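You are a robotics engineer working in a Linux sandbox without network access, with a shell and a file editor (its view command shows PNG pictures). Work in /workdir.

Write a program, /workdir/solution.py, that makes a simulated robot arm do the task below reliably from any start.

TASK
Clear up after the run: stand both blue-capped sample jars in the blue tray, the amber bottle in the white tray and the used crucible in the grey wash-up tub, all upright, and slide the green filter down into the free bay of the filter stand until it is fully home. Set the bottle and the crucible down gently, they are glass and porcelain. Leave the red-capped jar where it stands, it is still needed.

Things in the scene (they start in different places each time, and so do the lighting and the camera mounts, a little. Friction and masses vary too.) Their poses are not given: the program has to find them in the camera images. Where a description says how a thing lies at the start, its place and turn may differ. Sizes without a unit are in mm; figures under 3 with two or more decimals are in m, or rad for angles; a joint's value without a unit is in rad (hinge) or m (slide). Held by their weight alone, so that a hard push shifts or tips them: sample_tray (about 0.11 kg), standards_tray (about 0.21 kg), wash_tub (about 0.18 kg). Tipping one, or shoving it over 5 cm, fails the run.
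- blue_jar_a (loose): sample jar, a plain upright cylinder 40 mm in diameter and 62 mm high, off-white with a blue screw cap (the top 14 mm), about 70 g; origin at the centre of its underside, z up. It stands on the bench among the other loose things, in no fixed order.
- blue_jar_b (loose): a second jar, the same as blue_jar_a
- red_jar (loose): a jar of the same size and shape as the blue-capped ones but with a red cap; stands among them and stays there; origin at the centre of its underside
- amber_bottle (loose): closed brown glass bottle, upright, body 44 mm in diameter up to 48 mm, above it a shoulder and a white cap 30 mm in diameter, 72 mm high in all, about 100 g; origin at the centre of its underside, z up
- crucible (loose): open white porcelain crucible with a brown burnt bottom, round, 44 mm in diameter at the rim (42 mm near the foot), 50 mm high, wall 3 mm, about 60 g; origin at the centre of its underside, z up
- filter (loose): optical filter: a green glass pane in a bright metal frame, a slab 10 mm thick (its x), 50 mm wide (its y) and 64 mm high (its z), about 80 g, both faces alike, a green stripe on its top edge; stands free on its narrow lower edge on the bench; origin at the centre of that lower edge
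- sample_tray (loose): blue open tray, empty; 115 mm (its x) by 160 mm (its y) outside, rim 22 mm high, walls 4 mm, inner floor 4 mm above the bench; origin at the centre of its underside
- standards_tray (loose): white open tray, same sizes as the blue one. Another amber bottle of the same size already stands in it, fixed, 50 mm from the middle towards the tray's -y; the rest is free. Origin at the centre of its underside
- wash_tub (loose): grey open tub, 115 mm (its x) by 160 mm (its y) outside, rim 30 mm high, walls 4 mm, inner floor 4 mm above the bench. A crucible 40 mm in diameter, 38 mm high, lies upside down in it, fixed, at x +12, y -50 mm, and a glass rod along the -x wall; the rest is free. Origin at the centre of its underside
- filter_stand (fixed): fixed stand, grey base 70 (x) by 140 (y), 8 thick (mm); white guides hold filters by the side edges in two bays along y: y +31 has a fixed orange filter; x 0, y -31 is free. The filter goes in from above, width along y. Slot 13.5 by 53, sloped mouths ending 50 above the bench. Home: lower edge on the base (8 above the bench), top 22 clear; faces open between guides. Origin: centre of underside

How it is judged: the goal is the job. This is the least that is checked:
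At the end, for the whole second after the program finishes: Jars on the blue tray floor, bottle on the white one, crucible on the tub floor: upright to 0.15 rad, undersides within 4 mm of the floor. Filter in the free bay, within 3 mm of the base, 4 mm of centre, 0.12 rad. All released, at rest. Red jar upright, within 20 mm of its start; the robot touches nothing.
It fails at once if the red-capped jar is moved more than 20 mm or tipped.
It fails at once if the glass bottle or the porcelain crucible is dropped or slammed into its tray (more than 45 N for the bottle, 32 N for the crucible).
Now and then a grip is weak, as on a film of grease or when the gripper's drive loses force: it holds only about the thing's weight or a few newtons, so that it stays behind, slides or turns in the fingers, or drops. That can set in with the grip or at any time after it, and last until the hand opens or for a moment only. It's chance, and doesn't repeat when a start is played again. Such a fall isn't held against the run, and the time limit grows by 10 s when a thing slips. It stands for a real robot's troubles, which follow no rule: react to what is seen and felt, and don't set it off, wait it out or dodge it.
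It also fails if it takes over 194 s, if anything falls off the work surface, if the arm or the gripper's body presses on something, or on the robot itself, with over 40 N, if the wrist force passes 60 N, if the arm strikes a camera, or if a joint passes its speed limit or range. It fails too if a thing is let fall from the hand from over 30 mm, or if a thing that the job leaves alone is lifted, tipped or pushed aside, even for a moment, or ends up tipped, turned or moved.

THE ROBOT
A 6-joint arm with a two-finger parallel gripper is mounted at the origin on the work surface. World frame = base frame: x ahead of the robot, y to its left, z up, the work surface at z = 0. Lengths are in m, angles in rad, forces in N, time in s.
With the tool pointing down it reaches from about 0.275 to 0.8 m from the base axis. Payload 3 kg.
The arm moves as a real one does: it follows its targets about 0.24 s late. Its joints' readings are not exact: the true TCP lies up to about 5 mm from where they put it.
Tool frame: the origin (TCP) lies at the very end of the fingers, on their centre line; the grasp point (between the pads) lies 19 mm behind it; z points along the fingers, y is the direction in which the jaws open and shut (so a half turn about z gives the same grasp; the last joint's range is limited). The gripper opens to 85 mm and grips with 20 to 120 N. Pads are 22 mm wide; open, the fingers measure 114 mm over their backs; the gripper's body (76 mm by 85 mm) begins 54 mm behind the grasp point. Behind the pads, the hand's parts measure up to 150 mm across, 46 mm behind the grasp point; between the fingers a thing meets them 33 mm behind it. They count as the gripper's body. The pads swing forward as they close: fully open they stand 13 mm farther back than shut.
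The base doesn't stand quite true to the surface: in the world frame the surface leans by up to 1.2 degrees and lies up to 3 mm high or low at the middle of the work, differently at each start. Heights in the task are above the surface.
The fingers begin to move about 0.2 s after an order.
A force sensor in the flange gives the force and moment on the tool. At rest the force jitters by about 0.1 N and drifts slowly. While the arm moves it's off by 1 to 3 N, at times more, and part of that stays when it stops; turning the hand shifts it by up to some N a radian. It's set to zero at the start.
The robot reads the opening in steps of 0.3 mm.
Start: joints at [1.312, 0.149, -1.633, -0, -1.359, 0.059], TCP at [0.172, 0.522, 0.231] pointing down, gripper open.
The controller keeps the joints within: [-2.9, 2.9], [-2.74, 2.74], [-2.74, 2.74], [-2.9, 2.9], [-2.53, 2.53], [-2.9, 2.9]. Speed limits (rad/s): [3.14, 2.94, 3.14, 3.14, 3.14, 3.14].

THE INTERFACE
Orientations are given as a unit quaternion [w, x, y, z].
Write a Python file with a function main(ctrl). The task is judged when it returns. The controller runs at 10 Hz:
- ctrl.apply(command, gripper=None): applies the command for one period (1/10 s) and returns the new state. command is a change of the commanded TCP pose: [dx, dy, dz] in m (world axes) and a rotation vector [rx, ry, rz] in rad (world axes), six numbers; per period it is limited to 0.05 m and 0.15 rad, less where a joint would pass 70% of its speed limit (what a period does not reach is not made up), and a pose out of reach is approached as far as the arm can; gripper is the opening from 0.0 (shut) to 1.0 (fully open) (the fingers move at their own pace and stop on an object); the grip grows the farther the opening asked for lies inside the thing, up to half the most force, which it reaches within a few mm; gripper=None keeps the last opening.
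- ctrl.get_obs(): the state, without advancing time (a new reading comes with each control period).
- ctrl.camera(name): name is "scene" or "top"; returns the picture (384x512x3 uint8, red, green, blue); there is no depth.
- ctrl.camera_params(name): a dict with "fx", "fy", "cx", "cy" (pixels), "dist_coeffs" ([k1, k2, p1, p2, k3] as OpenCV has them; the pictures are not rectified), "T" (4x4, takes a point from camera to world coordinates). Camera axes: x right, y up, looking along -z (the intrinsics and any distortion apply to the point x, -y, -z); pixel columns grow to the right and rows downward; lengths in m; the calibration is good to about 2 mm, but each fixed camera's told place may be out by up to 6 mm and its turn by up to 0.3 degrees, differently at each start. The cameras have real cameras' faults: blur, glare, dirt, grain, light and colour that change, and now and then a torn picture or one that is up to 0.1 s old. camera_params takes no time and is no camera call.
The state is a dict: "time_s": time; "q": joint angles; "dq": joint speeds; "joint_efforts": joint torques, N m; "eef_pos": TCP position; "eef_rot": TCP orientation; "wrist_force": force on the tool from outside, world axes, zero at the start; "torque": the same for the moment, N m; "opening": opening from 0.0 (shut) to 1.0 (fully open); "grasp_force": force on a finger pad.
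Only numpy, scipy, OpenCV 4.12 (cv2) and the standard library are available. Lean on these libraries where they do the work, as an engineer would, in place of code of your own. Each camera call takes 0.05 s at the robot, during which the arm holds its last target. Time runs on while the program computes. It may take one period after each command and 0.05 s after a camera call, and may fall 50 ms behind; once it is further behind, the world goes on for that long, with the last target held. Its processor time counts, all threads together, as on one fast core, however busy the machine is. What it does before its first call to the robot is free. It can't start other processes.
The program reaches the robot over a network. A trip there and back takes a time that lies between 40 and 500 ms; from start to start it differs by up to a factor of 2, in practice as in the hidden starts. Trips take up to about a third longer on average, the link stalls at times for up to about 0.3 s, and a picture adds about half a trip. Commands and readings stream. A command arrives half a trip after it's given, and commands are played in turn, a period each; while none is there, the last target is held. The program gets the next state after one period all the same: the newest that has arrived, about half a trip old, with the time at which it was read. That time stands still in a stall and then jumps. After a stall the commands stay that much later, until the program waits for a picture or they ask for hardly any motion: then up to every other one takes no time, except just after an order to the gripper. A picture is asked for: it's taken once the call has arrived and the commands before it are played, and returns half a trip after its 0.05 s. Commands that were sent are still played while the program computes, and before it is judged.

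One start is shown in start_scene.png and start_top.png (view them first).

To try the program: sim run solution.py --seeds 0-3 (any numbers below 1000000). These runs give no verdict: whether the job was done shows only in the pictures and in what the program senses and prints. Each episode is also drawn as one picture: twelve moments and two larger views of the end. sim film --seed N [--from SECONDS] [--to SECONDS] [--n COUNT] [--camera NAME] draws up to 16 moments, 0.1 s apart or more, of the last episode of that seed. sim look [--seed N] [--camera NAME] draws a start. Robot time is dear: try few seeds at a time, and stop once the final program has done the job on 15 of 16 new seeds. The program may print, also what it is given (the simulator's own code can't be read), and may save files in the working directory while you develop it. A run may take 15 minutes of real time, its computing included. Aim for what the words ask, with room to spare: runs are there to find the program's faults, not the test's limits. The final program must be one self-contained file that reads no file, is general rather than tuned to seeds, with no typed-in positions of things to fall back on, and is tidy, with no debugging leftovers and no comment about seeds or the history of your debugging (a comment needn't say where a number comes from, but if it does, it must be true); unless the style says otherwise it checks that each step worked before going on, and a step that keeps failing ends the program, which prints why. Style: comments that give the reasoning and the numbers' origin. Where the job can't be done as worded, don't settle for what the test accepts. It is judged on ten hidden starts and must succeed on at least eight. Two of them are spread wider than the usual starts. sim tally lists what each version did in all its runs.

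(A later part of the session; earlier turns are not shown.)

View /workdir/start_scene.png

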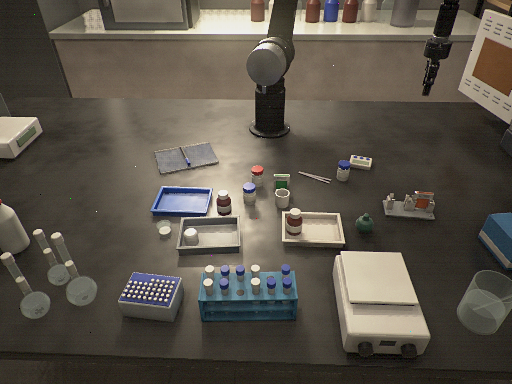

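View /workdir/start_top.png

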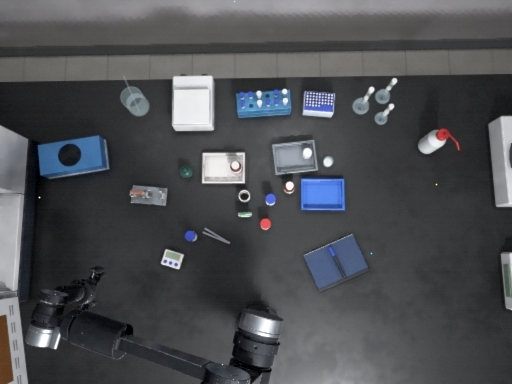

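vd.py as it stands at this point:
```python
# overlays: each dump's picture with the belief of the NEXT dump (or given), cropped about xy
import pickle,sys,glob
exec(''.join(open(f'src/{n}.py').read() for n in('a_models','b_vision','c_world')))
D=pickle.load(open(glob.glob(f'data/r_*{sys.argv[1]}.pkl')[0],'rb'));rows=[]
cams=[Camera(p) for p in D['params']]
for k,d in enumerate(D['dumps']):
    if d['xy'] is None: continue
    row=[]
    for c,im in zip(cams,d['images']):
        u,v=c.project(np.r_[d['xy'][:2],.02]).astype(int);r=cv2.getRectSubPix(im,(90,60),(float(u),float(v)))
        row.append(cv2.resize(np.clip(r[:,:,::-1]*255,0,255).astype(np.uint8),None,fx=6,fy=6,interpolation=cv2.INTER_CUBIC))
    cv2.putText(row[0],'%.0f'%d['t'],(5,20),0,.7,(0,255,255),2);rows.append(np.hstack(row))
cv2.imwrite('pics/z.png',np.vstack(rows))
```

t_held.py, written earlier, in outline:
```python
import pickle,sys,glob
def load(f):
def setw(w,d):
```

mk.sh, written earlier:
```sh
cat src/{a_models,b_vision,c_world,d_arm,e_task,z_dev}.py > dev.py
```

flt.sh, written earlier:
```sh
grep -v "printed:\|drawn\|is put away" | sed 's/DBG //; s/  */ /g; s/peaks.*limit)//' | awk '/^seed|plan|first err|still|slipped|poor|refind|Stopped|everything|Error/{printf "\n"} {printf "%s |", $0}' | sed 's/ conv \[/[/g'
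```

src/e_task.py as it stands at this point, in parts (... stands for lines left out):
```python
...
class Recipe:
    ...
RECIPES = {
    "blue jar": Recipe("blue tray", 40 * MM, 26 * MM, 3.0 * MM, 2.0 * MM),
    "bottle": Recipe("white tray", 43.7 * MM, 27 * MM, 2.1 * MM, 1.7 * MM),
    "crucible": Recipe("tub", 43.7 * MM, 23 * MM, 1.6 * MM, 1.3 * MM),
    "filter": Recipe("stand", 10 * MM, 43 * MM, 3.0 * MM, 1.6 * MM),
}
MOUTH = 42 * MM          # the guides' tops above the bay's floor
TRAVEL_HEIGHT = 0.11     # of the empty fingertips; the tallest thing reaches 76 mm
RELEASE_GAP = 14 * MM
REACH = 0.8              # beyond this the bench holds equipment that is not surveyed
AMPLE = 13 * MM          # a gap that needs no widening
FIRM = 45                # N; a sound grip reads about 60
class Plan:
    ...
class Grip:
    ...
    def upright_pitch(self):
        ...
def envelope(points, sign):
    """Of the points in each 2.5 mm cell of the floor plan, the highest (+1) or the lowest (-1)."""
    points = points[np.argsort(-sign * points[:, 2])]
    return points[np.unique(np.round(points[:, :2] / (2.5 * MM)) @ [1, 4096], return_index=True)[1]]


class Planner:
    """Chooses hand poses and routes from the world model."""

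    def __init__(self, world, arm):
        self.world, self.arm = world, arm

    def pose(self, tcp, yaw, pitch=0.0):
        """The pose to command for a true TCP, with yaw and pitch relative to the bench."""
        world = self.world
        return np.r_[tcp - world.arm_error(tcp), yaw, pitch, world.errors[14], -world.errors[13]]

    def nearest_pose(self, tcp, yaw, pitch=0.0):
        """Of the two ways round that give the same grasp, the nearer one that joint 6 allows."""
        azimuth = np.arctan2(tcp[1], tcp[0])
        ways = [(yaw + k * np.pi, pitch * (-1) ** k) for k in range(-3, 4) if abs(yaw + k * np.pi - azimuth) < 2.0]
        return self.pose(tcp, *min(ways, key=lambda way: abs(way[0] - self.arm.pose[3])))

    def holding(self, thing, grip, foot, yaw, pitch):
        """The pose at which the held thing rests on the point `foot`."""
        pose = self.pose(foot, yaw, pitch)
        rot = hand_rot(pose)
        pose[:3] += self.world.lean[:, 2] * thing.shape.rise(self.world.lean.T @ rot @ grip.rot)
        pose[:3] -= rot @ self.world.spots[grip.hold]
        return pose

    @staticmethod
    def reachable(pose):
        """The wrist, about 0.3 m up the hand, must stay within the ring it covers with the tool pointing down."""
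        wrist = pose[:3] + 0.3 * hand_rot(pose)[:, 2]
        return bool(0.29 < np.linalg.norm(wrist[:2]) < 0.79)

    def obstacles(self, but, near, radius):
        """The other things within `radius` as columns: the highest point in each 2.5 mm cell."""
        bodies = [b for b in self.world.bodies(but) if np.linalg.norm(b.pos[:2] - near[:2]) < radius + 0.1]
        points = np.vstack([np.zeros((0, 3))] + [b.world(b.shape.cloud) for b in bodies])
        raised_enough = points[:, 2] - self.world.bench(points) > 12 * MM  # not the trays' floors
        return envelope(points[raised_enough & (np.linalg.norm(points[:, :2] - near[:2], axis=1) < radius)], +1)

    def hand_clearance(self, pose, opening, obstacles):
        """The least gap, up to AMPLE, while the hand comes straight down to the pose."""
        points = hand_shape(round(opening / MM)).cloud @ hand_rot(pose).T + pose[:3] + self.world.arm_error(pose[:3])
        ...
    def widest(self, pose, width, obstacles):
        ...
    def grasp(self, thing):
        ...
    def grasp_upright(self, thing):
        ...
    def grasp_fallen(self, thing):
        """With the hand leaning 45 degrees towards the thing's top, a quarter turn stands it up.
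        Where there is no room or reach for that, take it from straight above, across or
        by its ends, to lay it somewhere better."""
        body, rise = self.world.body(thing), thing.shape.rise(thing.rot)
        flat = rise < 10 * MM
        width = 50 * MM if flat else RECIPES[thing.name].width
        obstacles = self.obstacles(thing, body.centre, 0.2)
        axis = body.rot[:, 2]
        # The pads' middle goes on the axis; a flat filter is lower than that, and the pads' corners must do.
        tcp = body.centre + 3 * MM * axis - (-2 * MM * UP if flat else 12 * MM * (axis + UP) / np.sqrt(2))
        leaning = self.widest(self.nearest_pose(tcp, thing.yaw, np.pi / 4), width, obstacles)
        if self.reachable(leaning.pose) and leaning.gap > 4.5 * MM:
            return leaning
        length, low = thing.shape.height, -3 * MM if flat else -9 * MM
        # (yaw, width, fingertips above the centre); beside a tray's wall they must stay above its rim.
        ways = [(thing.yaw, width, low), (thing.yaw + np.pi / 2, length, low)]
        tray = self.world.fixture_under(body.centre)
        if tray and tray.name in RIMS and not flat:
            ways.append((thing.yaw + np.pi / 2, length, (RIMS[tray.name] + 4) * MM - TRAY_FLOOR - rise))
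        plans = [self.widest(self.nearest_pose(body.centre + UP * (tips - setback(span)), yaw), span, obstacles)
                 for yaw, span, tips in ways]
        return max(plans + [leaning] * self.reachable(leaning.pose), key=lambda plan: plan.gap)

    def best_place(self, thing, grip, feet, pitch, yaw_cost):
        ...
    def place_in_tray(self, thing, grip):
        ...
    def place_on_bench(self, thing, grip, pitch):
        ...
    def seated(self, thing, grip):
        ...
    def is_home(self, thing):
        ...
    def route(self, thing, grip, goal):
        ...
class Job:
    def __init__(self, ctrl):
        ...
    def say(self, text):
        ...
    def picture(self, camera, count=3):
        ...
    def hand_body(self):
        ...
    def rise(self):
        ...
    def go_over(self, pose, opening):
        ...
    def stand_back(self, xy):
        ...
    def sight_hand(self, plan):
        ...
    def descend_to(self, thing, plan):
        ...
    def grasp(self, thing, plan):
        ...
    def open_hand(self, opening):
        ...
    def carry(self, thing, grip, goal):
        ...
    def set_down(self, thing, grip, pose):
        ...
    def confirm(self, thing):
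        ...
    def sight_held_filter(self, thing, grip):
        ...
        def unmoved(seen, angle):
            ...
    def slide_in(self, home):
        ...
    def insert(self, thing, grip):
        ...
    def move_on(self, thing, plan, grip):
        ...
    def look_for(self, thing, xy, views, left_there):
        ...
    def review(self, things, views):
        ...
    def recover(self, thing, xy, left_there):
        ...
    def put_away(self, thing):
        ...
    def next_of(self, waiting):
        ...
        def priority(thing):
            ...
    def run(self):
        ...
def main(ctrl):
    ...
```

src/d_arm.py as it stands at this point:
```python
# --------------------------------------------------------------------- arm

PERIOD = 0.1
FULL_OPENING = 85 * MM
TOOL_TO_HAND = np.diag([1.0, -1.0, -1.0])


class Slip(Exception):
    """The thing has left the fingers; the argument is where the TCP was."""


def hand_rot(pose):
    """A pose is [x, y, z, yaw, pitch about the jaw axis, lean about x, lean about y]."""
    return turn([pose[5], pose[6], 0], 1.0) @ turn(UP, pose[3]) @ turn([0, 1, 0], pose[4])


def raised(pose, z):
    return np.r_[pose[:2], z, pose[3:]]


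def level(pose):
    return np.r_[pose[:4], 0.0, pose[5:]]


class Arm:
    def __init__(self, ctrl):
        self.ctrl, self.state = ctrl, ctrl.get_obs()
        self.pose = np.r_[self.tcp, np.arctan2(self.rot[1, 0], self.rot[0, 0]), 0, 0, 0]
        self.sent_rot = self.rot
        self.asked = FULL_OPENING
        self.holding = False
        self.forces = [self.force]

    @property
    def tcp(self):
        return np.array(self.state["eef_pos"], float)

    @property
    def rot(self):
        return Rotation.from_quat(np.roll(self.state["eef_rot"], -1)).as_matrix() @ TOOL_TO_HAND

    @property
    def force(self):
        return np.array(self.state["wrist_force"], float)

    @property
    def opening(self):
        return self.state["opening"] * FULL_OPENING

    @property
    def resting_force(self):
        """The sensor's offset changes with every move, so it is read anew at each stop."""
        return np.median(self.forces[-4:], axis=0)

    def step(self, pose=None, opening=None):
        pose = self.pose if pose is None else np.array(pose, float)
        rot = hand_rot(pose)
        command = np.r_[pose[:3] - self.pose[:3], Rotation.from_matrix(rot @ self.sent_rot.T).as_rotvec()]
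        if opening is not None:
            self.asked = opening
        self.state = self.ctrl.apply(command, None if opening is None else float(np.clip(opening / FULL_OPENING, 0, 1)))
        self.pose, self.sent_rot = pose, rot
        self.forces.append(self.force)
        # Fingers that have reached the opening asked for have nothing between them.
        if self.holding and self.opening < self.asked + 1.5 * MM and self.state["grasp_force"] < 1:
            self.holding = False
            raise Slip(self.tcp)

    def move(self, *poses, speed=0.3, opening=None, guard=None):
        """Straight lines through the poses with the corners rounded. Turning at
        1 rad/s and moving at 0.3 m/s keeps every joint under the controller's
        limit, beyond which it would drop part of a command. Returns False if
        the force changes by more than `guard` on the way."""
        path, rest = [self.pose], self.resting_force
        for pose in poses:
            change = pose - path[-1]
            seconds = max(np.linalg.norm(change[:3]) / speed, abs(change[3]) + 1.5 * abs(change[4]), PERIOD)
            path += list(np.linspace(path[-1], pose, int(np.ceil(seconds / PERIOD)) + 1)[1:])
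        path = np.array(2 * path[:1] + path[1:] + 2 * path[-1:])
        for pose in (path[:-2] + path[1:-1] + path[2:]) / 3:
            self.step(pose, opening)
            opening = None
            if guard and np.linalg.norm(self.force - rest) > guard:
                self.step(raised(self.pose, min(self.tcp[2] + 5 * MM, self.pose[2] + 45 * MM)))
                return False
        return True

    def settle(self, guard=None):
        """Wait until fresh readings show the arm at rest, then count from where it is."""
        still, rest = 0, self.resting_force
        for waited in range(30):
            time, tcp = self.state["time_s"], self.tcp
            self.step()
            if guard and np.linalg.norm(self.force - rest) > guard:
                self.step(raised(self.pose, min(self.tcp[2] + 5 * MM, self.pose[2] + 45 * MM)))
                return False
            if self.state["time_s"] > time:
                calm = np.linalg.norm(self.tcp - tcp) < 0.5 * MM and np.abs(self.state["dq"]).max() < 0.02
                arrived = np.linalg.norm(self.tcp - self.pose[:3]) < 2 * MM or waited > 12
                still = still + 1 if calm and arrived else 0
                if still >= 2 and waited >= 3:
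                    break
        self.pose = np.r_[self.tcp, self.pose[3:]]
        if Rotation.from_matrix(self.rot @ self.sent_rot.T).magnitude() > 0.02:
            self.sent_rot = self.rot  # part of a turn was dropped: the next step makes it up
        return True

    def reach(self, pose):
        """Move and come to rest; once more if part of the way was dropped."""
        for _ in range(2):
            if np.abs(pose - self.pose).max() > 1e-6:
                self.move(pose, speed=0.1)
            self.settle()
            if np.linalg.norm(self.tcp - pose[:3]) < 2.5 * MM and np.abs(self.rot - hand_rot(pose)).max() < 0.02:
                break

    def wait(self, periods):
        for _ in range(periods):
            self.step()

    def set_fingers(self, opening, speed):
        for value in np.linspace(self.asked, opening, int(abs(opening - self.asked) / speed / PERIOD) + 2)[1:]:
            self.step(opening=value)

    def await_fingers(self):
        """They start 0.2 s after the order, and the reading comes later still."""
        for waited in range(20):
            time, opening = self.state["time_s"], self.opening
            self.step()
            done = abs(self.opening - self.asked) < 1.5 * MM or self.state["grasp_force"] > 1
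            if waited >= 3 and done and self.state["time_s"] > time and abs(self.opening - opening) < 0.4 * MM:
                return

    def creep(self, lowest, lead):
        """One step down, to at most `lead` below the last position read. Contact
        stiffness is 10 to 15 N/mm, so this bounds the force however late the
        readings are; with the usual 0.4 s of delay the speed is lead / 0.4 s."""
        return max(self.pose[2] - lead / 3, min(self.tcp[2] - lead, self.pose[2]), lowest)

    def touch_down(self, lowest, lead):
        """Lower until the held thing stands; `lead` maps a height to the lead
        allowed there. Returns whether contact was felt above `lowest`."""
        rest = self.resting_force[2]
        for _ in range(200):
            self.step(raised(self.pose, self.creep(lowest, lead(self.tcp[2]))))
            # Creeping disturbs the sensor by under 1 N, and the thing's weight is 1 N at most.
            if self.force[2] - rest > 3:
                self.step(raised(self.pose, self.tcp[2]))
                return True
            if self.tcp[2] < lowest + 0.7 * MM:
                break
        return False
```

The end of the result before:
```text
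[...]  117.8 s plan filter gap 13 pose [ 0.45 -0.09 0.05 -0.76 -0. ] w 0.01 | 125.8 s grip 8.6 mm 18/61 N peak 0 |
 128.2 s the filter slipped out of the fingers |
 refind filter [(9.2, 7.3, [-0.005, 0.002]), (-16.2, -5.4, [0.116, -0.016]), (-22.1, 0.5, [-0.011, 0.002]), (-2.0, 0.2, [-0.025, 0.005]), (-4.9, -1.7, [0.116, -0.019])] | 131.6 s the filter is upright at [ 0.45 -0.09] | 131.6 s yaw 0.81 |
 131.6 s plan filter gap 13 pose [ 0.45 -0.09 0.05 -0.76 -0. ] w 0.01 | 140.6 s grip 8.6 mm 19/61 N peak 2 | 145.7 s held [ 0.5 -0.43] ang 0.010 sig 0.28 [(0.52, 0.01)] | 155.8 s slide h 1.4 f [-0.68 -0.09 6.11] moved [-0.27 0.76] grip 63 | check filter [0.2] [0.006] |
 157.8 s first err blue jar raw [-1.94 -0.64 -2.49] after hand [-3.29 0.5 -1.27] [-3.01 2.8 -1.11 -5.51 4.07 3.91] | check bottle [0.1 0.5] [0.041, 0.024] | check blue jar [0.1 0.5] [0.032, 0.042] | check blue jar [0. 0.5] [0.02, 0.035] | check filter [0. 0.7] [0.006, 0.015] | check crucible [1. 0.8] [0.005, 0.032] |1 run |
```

```bash
cd /workdir; sim film --seed 20 --from 24 --to 34.9 --n 6; python3 - <<'E'
import pickle,glob,numpy as np
np.set_printoptions(precision=2,suppress=True,linewidth=200)
from scipy.optimize import least_squares
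Ls=[np.array(pickle.load(open(f,'rb'))['log']) for f in glob.glob('data/r_*')]
for f in glob.glob('data/r_*_28775.pkl'):
    L=np.array(pickle.load(open(f,'rb'))['log']);print(L[L[:,0]>22][::8][:,[0,1,2,3,12,13,14,15,16,17]])
A=np.vstack([L[::10] for L in Ls if len(L)]);q=A[:,12:18];P=A[:,1:4]/1000
from scipy.spatial.transform import Rotation as R
def fk(x,s):
    h,a,b,c,d,e,g=x
    R1=R.from_euler('z',q[:,0]);R2=R1*R.from_euler('y',s[0]*q[:,1]);R3=R2*R.from_euler('y',s[1]*q[:,2]);R5=R3*R.from_euler('z',s[2]*q[:,3])*R.from_euler('y',s[3]*q[:,4])
    return np.array([0,0,h])+R1.apply([e,g,0])+R2.apply([0,0,a])+R3.apply([d,0,b])+R5.apply([0,0,c])
import itertools
r=sorted([(lambda o:(o.cost,s,o.x))(least_squares(lambda x:(fk(x,s)-P).ravel(),[.3,.4,.4,.3,0,0,0])) for s in itertools.product((1,-1),repeat=4)],key=lambda t:t[0])[0];print(r[0],r[1],r[2].round(4).tolist(),q.min(0),q.max(0))
E
```

```text
picture: /workdir/pics/part_2_20.png
[[ 22.09 682.85 204.3   98.45   0.41   1.06  -0.68  -0.17  -1.79  -0.39]
 [ 22.89 647.73 191.12  92.21   0.45   1.53  -0.05  -0.35  -2.3   -0.47]
 [ 23.69 644.99 190.25  90.03   0.45   1.54  -0.03  -0.35  -2.32  -0.47]
 [ 24.49 638.55 187.38  86.82   0.45   1.56  -0.03  -0.37  -2.34  -0.48]
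 [ 25.29 641.8  189.03  90.88   0.45   1.55  -0.04  -0.36  -2.33  -0.48]
 [ 26.09 641.71 189.01  90.8    0.45   1.55  -0.03  -0.36  -2.33  -0.48]
 [ 26.89 644.8  188.19  62.69   0.45   1.58  -0.03  -0.36  -2.29  -0.47]
 [ 27.69 647.67 187.63  37.08   0.45   1.6   -0.03  -0.35  -2.26  -0.46]
 [ 28.49 647.64 187.62  36.84   0.45   1.6   -0.03  -0.35  -2.26  -0.46]
 [ 29.29 642.5  187.28  37.59   0.45   1.59  -0.06  -0.34  -2.26  -0.45]
 [ 30.09 641.71 187.72  37.16   0.45   1.61  -0.03  -0.34  -2.27  -0.45]
 [ 30.89 641.53 188.57  37.43   0.45   1.61  -0.03  -0.35  -2.27  -0.45]
 [ 31.69 641.6  188.49  39.43   0.45   1.62  -0.02  -0.35  -2.28  -0.46]
 [ 32.49 641.95 189.05 105.89   0.45   1.54  -0.01  -0.37  -2.35  -0.49]
 [ 33.29 641.93 192.11 135.22   0.43   1.85   0.71  -0.33  -2.48  -0.58]
 [ 34.09 639.22 189.96 134.18   0.35   2.11   1.33  -0.05  -2.4   -0.48]]
0.04560243280108363 (1, -1, 1, -1) [0.2815, 0.3747, 0.5012, 0.3181, -0.0024, 0.0026, -0.032] [-1.19 -0.74 -2.49 -1.71 -2.49 -1.95] [ 1.32  2.13  1.38  0.16 -0.3   2.54]
```

```bash
cd /workdir; python3 - <<'E'
s=open('src/e_task.py').read()
a=s.index("    @staticmethod\n    def reachable");b=s.index("    def obstacles(")
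s=s[:a]+s[b:]
s=s.replace("self.reachable(","reachable(")
open('src/e_task.py','w').write(s)
s=open('src/d_arm.py').read()
s=s.replace('''class Arm:''','''def reachable(pose):
    """Whether a leaning hand leaves elbow and wrist well bent. Straightened, either can flip
    over, the elbow down onto the bench. The lengths were fitted to this arm's joint readings."""
    shoulder, upper_arm, forearm, hand = 0.28, 0.375, 0.5, 0.318
    pointing = -hand_rot(pose)[:, 2]
    wrist = pose[:3] - hand * pointing - shoulder * UP
    span, outward = np.linalg.norm(wrist), heading(np.arctan2(wrist[1], wrist[0]))
    if not 0.29 < span < 0.82:
        return False
    slope = np.arcsin(wrist[2] / span) - np.arccos((forearm ** 2 + span ** 2 - upper_arm ** 2) / (2 * forearm * span))
    along, under = (np.cos(a) * outward + np.sin(a) * UP for a in (slope, slope - np.pi / 2))
    return bool(0.45 < np.arccos(pointing @ along) < 2.3 and pointing @ under > 0.05)


class Arm:''')
open('src/d_arm.py','w').write(s)
E
bash mk.sh; python3 - <<'E'
exec(open('/workdir/dev.py').read())
for r in (.3,.35,.4,.5,.6,.7,.76):
    print(r,reachable(np.array([r,0,.03,0,0,0,0])),''.join('#' if reachable(np.array([r,0,.02,y,.785,0,0])) else '.' for y in np.linspace(0,np.pi,13)))
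E
(cat dev.py src/z_tip.py; echo "TIP=[('crucible','tray'),('bottle','bench')];YAW=1.8") > tip.py; sim run tip.py --seeds 20-21 > data/o3.txt;  bash flt.sh < data/o3.txt
```

```text
0.3 True ########.....
0.35 True #########....
0.4 True ##########...
0.5 True ##########...
0.6 True .#########...
0.7 True .....######..
0.76 True ......#####..

seed 20: ran (179.14 s, 7.86 s of it while the program computed) | : {'wrist_N': 16.89, 'joint_speed': 0.42} | id 215771_56755 | 10.8 s hand [-0.39 0.2 ] q 0.60 | 18.6 s grip 41.4 mm 0/61 N peak 8 |
 refind crucible [(16.0, 19.1, [-0.016, 0.028]), (23.7, 20.8, [-0.01, 0.032]), (13.2, 21.2, [-0.01, 0.032])] | 31.4 s the crucible is lying at [0.67 0.24] | 31.4 s yaw 2.97 | 41.0 s grip 41.6 mm 13/61 N peak 9 |
 refind bottle [(39.1, 25.3, [0.002, 0.025]), (56.3, 34.6, [-0.002, 0.031]), (45.1, 28.6, [-0.008, 0.01])] | 51.4 s the bottle is lying at [ 0.41 -0.18] | 51.4 s yaw 1.31 |
 51.4 s plan bottle gap 13 pose [ 0.41 -0.19 0.02 1.31 0.79] w 0.0437 | 66.5 s grip 41.6 mm 14/61 N peak 2 | 78.7 s touch True 0.8 mm grip 41.6 61 | 79.3 s peak 8 | check bottle [0.8] [0.047] |
 82.1 s plan crucible gap 11 pose [ 0.68 0.24 0.03 1.4 -0. ] w 0.05 | 94.4 s grip 45.2 mm 8/52 N peak 6 | 105.8 s touch True -1.4 mm grip 45.2 54 | 106.3 s peak 14 | check crucible [3.6] [0.069] | check crucible [3.6 2.3] [0.072, 0.167] |
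 refind crucible [(54.1, 30.9, [-0.008, -0.008]), (63.6, 39.4, [-0.011, -0.008]), (61.2, 39.8, [-0.011, -0.011])] | 112.4 s the crucible is lying at [0.34 0.29] | 112.4 s yaw -1.94 |
 112.4 s plan crucible gap 13 pose [ 0.35 0.29 0.01 1.2 -0. ] w 0.0437 | 127.9 s grip 41.4 mm 12/61 N peak 5 | 139.5 s touch True 0.5 mm grip 41.4 61 | 140.1 s peak 17 | check crucible [1.1] [0.06] |
 141.6 s plan crucible gap 13 pose [ 0.35 0.3 0.01 2.37 -0.79] w 0.0437 | 154.6 s grip 41.4 mm 11/61 N peak 4 | 168.8 s touch True -1.0 mm grip 41.4 61 | 169.6 s peak 10 | check crucible [1.] [0.049] |
 172.4 s first err blue jar raw [-2.44 -3.57 -1.5 ] after hand [-2.9 -0.51 -1.09] [-4.17 2.31 -0.97 0.86 0.11 -4.21] | check bottle [0.1 0.7] [0.052, 0.033] | check crucible [0. 1.7] [0.049, 0.003] |
seed 21: stopped at 204.01 s: out of time (204.01 s, 9.61 s of it while the program computed) | : {'wrist_N': 23.84, 'joint_speed': 0.4} | Traceback (most recent call last): | File "/workdir/tip.py", line 1583, in main | try: _main(_Spy(ctrl)) | ~~~~~^^^^^^^^^^^^ | File "/workdir/tip.py", line 1556, in main | Job(ctrl).run() | ~~~~~~~~~~~~~^^ | File "/workdir/tip.py", line 1543, in run | self.put_away(self.next_of(waiting)) | ~~~~~~~~~~~~~^^^^^^^^^^^^^^^^^^^^^^^ | File "/workdir/tip.py", line 1509, in put_away | self.recover(thing, self.world.point(thing.spot), left_there=grip is not None) | ~~~~~~~~~~~~^^^^^^^^^^^^^^^^^^^^^^^^^^^^^^^^^^^^^^^^^^^^^^^^^^^^^^^^^^^^^^^^^^ | File "/workdir/tip.py", line 1494, in recover | views = self.stand_back(xy) | File "/workdir/tip.py", line 1256, in stand_back | arm.move(*vias) | ~~~~~~~~^^^^^^^ | File "/workdir/tip.py", line 904, in move | self.step(pose, opening) | ~~~~~~~~~^^^^^^^^^^^^^^^ | File "/workdir/tip.py", line 884, in step | self.state = self.ctrl.apply(command, None if opening is None else float(np.clip(opening / FULL_OPENING, 0, 1))) | ~~~~~~~~~~~~~~~^^^^^^^^^^^^^^^^^^^^^^^^^^^^^^^^^^^^^^^^^^^^^^^^^^^^^^^^^^^^^^^^^^^^^^^^^^^^^^^^^^^^ | File "/workdir/tip.py",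 line 1574, in apply | o = s.c.apply(cmd, g); s.t = o['time_s'] | Over: ended |  | During handling of the above exception, another exception occurred: |  | Traceback (most recent call last): | File "/workdir/tip.py", line 1584, in main | finally: pickle.dump(_D, open('data/r_%s.pkl' % _ID, 'wb')) | ~~~~~~~~~~~^^^^^^^^^^^^^^^^^^^^^^^^^^^^^^^^^^^^^^^ |
 OSError: [Errno 27] File too large | id 215771_63244 | 10.7 s hand [ 0.39 -0.01] q 0.56 | 18.1 s grip 42.1 mm 20/61 N peak 14 |
 refind crucible [(14.2, 15.7, [-0.022, 0.032]), (19.3, 18.1, [-0.022, 0.028]), (16.0, 18.1, [-0.022, 0.028])] | 31.9 s the crucible is lying at [0.68 0.11] | 31.9 s yaw 1.91 | 41.3 s grip 41.6 mm 13/61 N peak 5 |
 refind bottle [(19.8, 16.4, [-0.002, 0.025]), (28.5, 20.5, [-0.008, 0.034]), (15.1, 16.9, [-0.008, 0.01])] | 52.8 s the bottle is lying at [ 0.44 -0.12] | 52.8 s yaw 1.46 |
 52.8 s plan crucible gap 11 pose [ 0.69 0.1 0.03 0.34 -0. ] w 0.05 | 66.2 s grip 47.7 mm 14/60 N peak 19 | 76.9 s touch True 2.2 mm grip 47.7 63 | 77.5 s peak 18 | check crucible [6.5] [0.028] | check crucible [3.6 0.6] [0.039, 0.195] |
 refind crucible [(40.2, 32.3, [-0.002, 0.002]), (53.1, 32.4, [0.002, 0.002]), (38.9, 32.9, [-0.002, 0.002])] | 82.4 s the crucible is lying at [0.42 0. ] | 82.4 s yaw 3.11 | check bottle [1.5 0.2] [0.03, 0.103] | check blue jar [0. 0.1] [0.022, 0.187] | check blue jar [0.2 0.2] [0.05, 0.191] |
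 82.4 s plan crucible gap 13 pose [ 0.42 -0. 0.01 -0.03 -0. ] w 0.0437 | 96.8 s grip 48.2 mm 58/62 N peak 21 |
 96.8 s poor grip on the crucible: 48 mm, 62 N |
 refind crucible [(39.3, 31.5, [0.002, 0.002]), (52.0, 32.1, [0.005, 0.002]), (38.1, 32.6, [0.002, 0.002])] | 105.3 s the crucible is lying at [0.42 0.01] | 105.3 s yaw -3.12 | check bottle [1.6 0.2] [0.03, 0.102] | check blue jar [0.1 0.1] [0.022, 0.186] | check blue jar [0.2 0.1] [0.051, 0.192] |
 105.3 s plan crucible gap 13 pose [ 0.42 0. 0.01 0.02 -0. ] w 0.0437 | 119.6 s grip 48.5 mm 58/62 N peak 24 |
 119.6 s poor grip on the crucible: 48 mm, 62 N |
 refind crucible [(35.5, 25.0, [-0.002, 0.001]), (44.7, 27.7, [0.005, 0.001]), (32.4, 26.5, [0.002, 0.001])] | 129.1 s the crucible is lying at [0.41 0.01] | 129.1 s yaw -3.11 | check bottle [1.8 0.2] [0.029, 0.127] | check blue jar [0.2 0.1] [0.032, 0.204] | check blue jar [0.3 0.1] [0.04, 0.198] |
 129.1 s plan crucible gap 13 pose [ 0.42 0. 0.01 0.03 -0. ] w 0.0437 | 143.5 s grip 48.2 mm 58/62 N peak 20 |
 143.5 s poor grip on the crucible: 48 mm, 62 N |
 refind crucible [(35.5, 25.1, [-0.002, 0.001]), (45.1, 27.9, [0.005, 0.001]), (33.0, 28.4, [0.002, 0.001])] | 152.2 s the crucible is lying at [0.41 0.01] | 152.2 s yaw -3.12 | check bottle [1.8 0.3] [0.029, 0.126] | check blue jar [0.2 0.1] [0.032, 0.202] | check blue jar [0.3 0.1] [0.04, 0.198] |
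 152.2 s plan crucible gap 13 pose [ 0.42 0.01 0.01 0.02 -0. ] w 0.0437 | 166.7 s grip 48.2 mm 58/62 N peak 20 |
 166.7 s poor grip on the crucible: 48 mm, 62 N |
 refind crucible [(35.2, 25.0, [0.002, 0.002]), (44.8, 28.1, [0.008, 0.002]), (33.1, 26.1, [0.005, 0.002])] | 174.5 s the crucible is lying at [0.42 0.01] | 174.5 s yaw -3.10 | check bottle [1.9 0.3] [0.029, 0.128] | check blue jar [0.2 0. ] [0.032, 0.202] | check blue jar [0.3 0. ] [0.04, 0.198] |
 174.5 s plan crucible gap 13 pose [ 0.42 0.01 0.01 0.04 -0. ] w 0.0437 | 188.9 s grip 45.2 mm 14/61 N peak 20 | 199.6 s touch True 2.8 mm grip 45.2 62 | 200.2 s peak 15 | check crucible [5.3] [0.038] |2 run |
```

```bash
cd /workdir; python3 vd.py 56755; sim film --seed 21 --from 31 --to 130 --n 4 --camera top; sim film --seed 21 --from 31 --to 130 --n 4; ls -t pics | head -3; ls -la data/r_*63244*
```

View /workdir/pics/z.png

```text
picture: /workdir/pics/part_3_21.png
picture: /workdir/pics/part_4_21.png
part_4_21.png
part_3_21.png
z.png
-rw-r--r-- 1 agent agent 67108864 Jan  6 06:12 data/r_215771_63244.pkl
```

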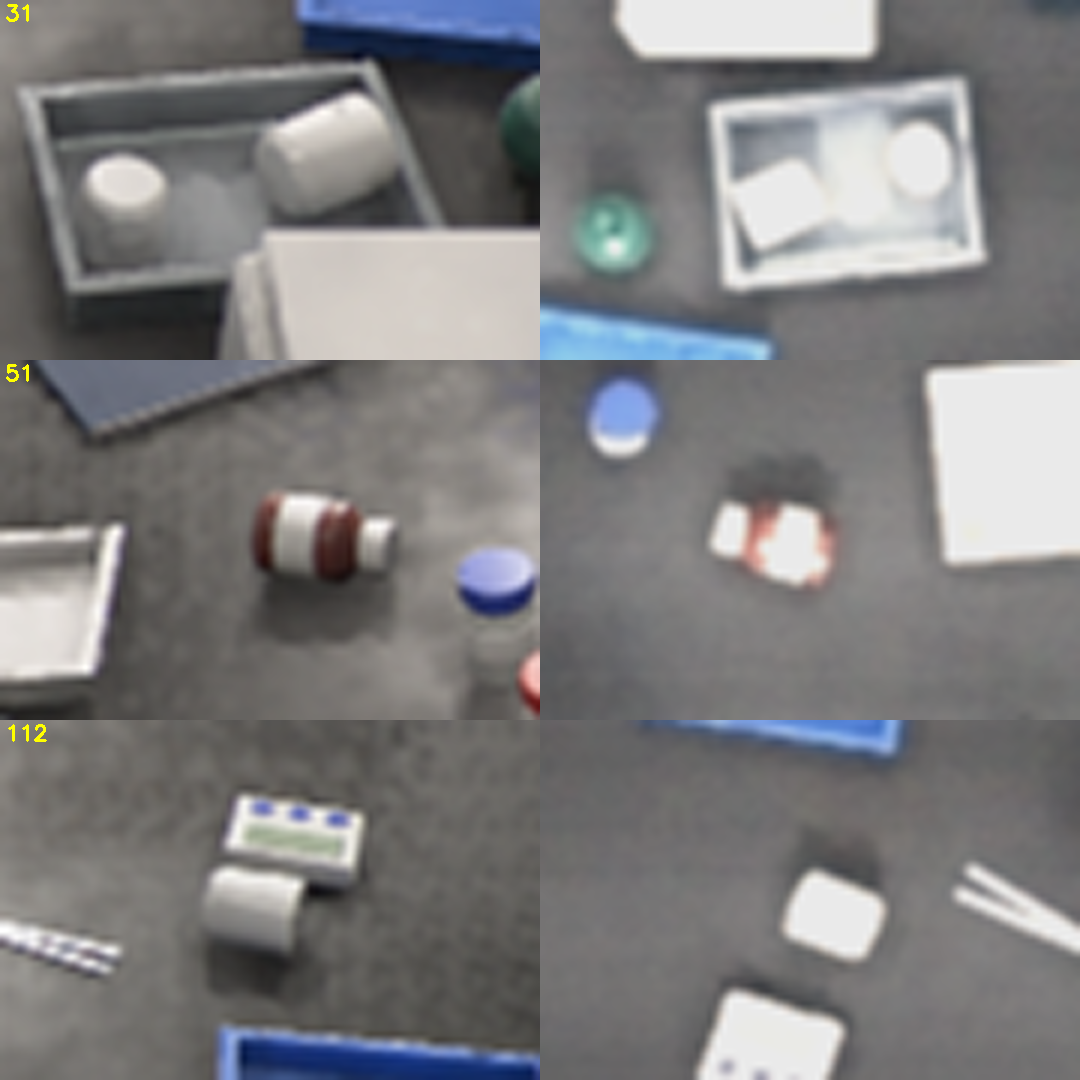

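View /workdir/pics/film_39_20.png

```bash
cd /workdir; ls -t pics | head; sim film --seed 21 --from 105 --to 105.1 --n 1;  sim film --seed 21 --from 105 --to 105.1 --n 1 --camera top
```

```text
The path /workdir/pics/film_39_20.png does not exist. Please provide a valid path.
```

```text
part_4_21.png
part_3_21.png
z.png
film_56_21.png
film_56_20.png
part_2_20.png
film_54_16.png
film_53_21.png
film_53_20.png
film_51_18.png
picture: /workdir/pics/part_5_21.png
picture: /workdir/pics/part_6_21.png
```

View /workdir/pics/film_56_20.png

```bash
cd /workdir; python3 -c "
import cv2,numpy as np
a=cv2.imread('pics/part_5_21.png');b=cv2.imread('pics/part_6_21.png');print(a.shape)
h,w=a.shape[:2]
cv2.imwrite('pics/z.png',np.hstack([cv2.resize(x[int(h*.35):int(h*.7),int(w*.35):int(w*.65)],(768,672),interpolation=cv2.INTER_CUBIC) for x in(a,b)]))"
```

View /workdir/pics/z.png

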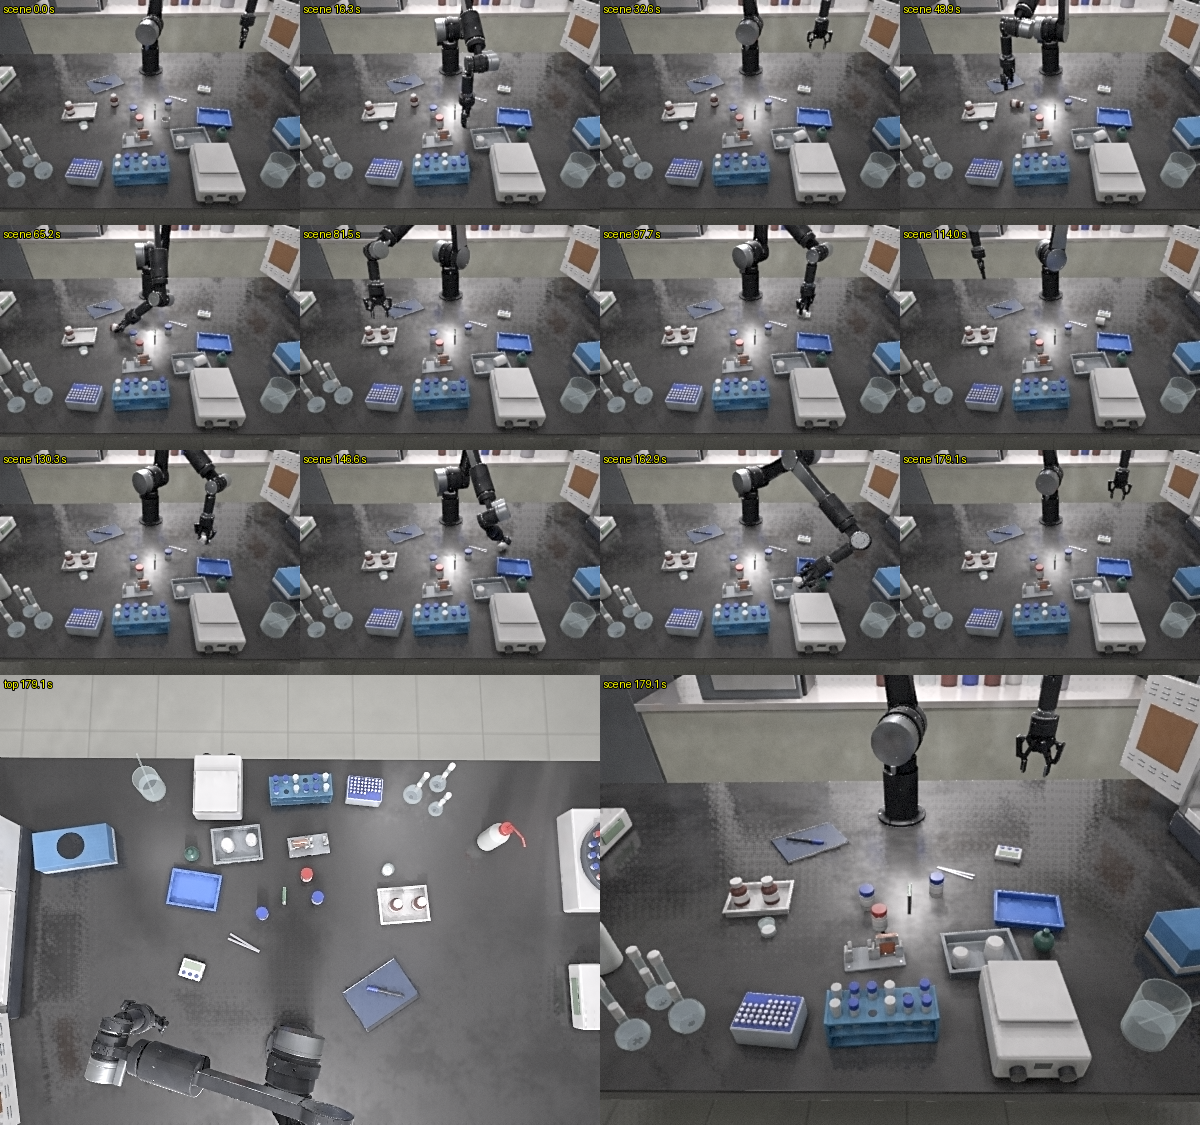

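```text
(450, 1200, 3)
```

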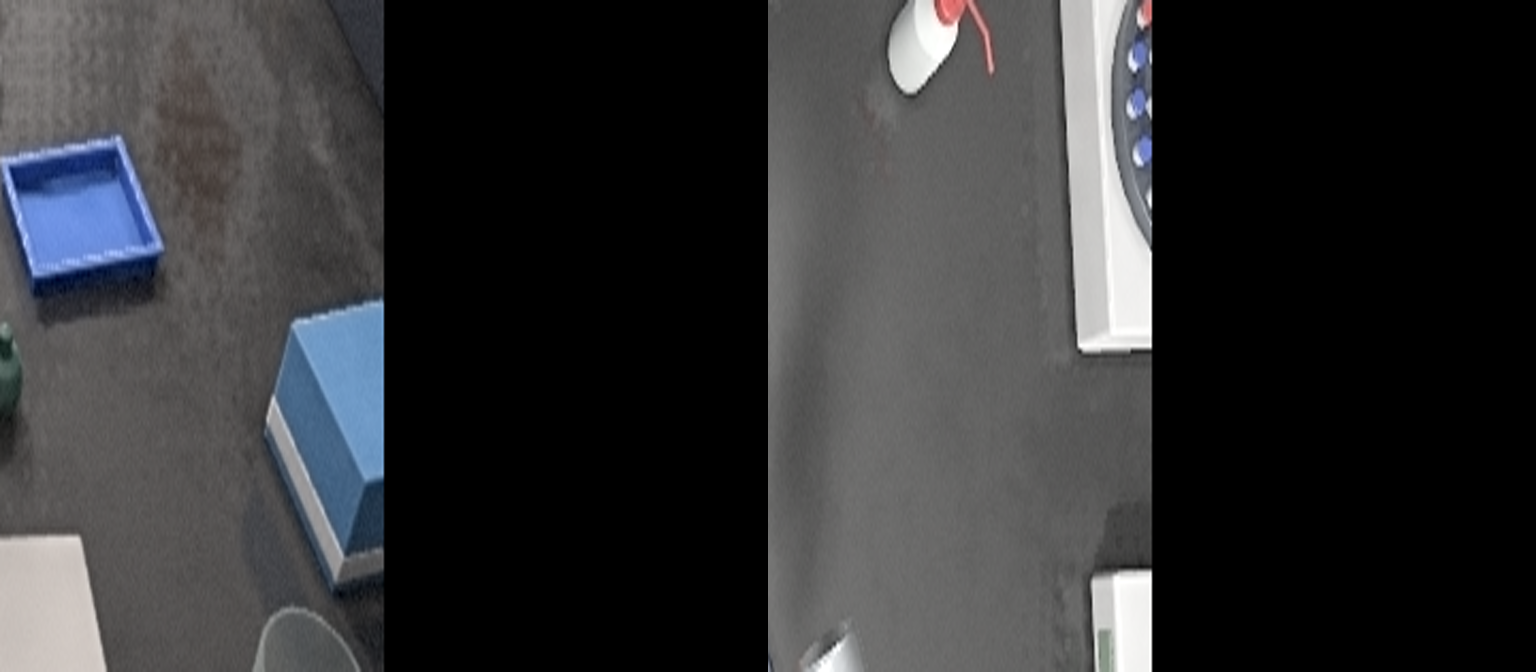

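```bash
cd /workdir; rm data/r_*63244*; cat > t_ly.py <<'E'
from t_held import *
import glob
D,w=load(glob.glob('data/r_*56755.pkl')[0])
def shp(rf,hc,side):
    return Shape().lathe((0,0),[(rf,0,PALE),(21,hc,PALE),(22,50,PALE),(19,50,(1.1,1.1,1.1)),(18,5,GREY),(0,5,(.22,.19,.18))]).done()
for k,xy in((0,(.67,.24)),(2,(.34,.29))):
  d=D['dumps'][k];setw(w,d);views=[w.view(c,i) for c,i in zip(w.cameras,d['images'])];t=w.find('crucible')
  for rf,hc in((20,.1),(17,4),(15,6),(14,9)):
    SHAPES['crucible']=shp(rf,hc,0);g=w.best_guess(t,views,np.array(xy),.05);p=g[1];o=[]
    for y in np.arange(8)*np.pi/4:
        ss=[w.sight(t,w.resting(t,p,turn(UP,y)@LYING),*v) for v in views]
        o.append('%4.1f/%4.1f:%2.0f+%2.0f q%2.0f+%2.0f'%(y+ss[0].angle,y+ss[1].angle,ss[0].gain,ss[1].gain,ss[0].quality*100,ss[1].quality*100))
    print(k,rf,hc,' | '.join(o))
E
OMP_NUM_THREADS=1 python3 t_ly.py | grep -v DBG
```

```text
0 20 0.1 -0.2/ 0.2:20+ 1 q53+44 |  0.2/ 0.5:21+ 1 q56+41 |  2.0/ 2.0:16+ 2 q60+62 |  2.7/ 2.0:17+ 2 q42+62 |  3.0/ 3.0:20+ 1 q54+40 |  3.4/ 3.9:21+ 0 q53+30 |  5.1/ 5.1:16+ 2 q60+66 |  5.8/ 5.1:17+ 2 q42+63
0 17 4 -0.1/ 0.4:21+ 2 q59+49 |  0.2/ 0.8:22+ 0 q60+27 |  2.1/ 2.0:16+ 2 q61+63 |  2.9/ 2.0:19+ 2 q49+66 |  3.1/ 3.3:21+ 1 q59+44 |  3.3/ 3.8:22+ 0 q61+44 |  5.1/ 5.1:16+ 2 q60+62 |  5.8/ 5.1:18+ 2 q43+60
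0 15 6 -0.1/ 0.1:21+ 1 q60+39 |  0.2/ 0.6:21+ 1 q59+43 |  2.1/ 1.9:16+ 2 q62+58 |  2.9/ 2.0:20+ 2 q54+65 |  3.1/ 3.6:22+ 1 q62+51 |  3.4/ 3.8:23+ 1 q64+51 |  5.1/ 5.1:16+ 2 q61+64 |  5.8/ 5.1:18+ 2 q43+60
0 14 9 -0.1/-0.4:21+ 1 q61+37 |  0.2/ 0.8:20+ 0 q58+33 |  2.1/ 2.0:16+ 2 q63+59 |  3.0/ 2.0:20+ 2 q53+63 |  3.2/ 3.6:22+ 1 q64+59 |  3.4/ 3.7:23+ 1 q66+57 |  5.2/ 5.1:16+ 1 q62+62 |  5.8/ 5.1:18+ 1 q46+58
2 20 0.1 -0.1/-0.1:10+23 q62+48 |  1.2/ 1.2:10+30 q65+96 |  1.2/ 1.2:10+30 q61+96 |  2.5/ 2.5:10+23 q64+58 |  3.0/ 3.0:10+23 q64+47 |  4.3/ 4.3:10+30 q62+95 |  4.3/ 4.3:10+30 q62+95 |  5.6/ 5.6:10+23 q63+55
2 17 4 -0.2/-0.3:11+24 q69+58 |  1.2/ 1.2:10+30 q61+96 |  1.2/ 1.2:10+30 q60+96 |  2.6/ 2.8:11+25 q66+66 |  2.8/ 2.8:12+25 q71+65 |  4.3/ 4.3:10+30 q61+95 |  4.5/ 4.3:10+30 q59+95 |  5.7/ 5.9:10+25 q62+63
2 15 6 -0.3/-0.4:11+24 q70+62 |  1.1/ 1.2:10+29 q62+94 |  1.3/ 1.2:10+29 q61+95 |  2.7/ 2.8:11+25 q68+67 |  2.8/ 2.8:12+25 q71+67 |  4.2/ 4.3:10+29 q60+93 |  4.6/ 4.3:10+29 q57+93 |  5.7/ 5.9:10+24 q63+63
2 14 9 -0.1/-0.4:10+24 q63+61 |  1.1/ 1.2:10+29 q67+93 |  1.2/ 1.2:10+29 q62+93 |  2.6/ 2.7:10+24 q63+59 |  2.9/ 3.1:10+23 q64+50 |  4.2/ 4.3:10+29 q60+91 |  4.8/ 4.4:10+29 q58+91 |  5.7/ 5.9:10+24 q61+63
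```

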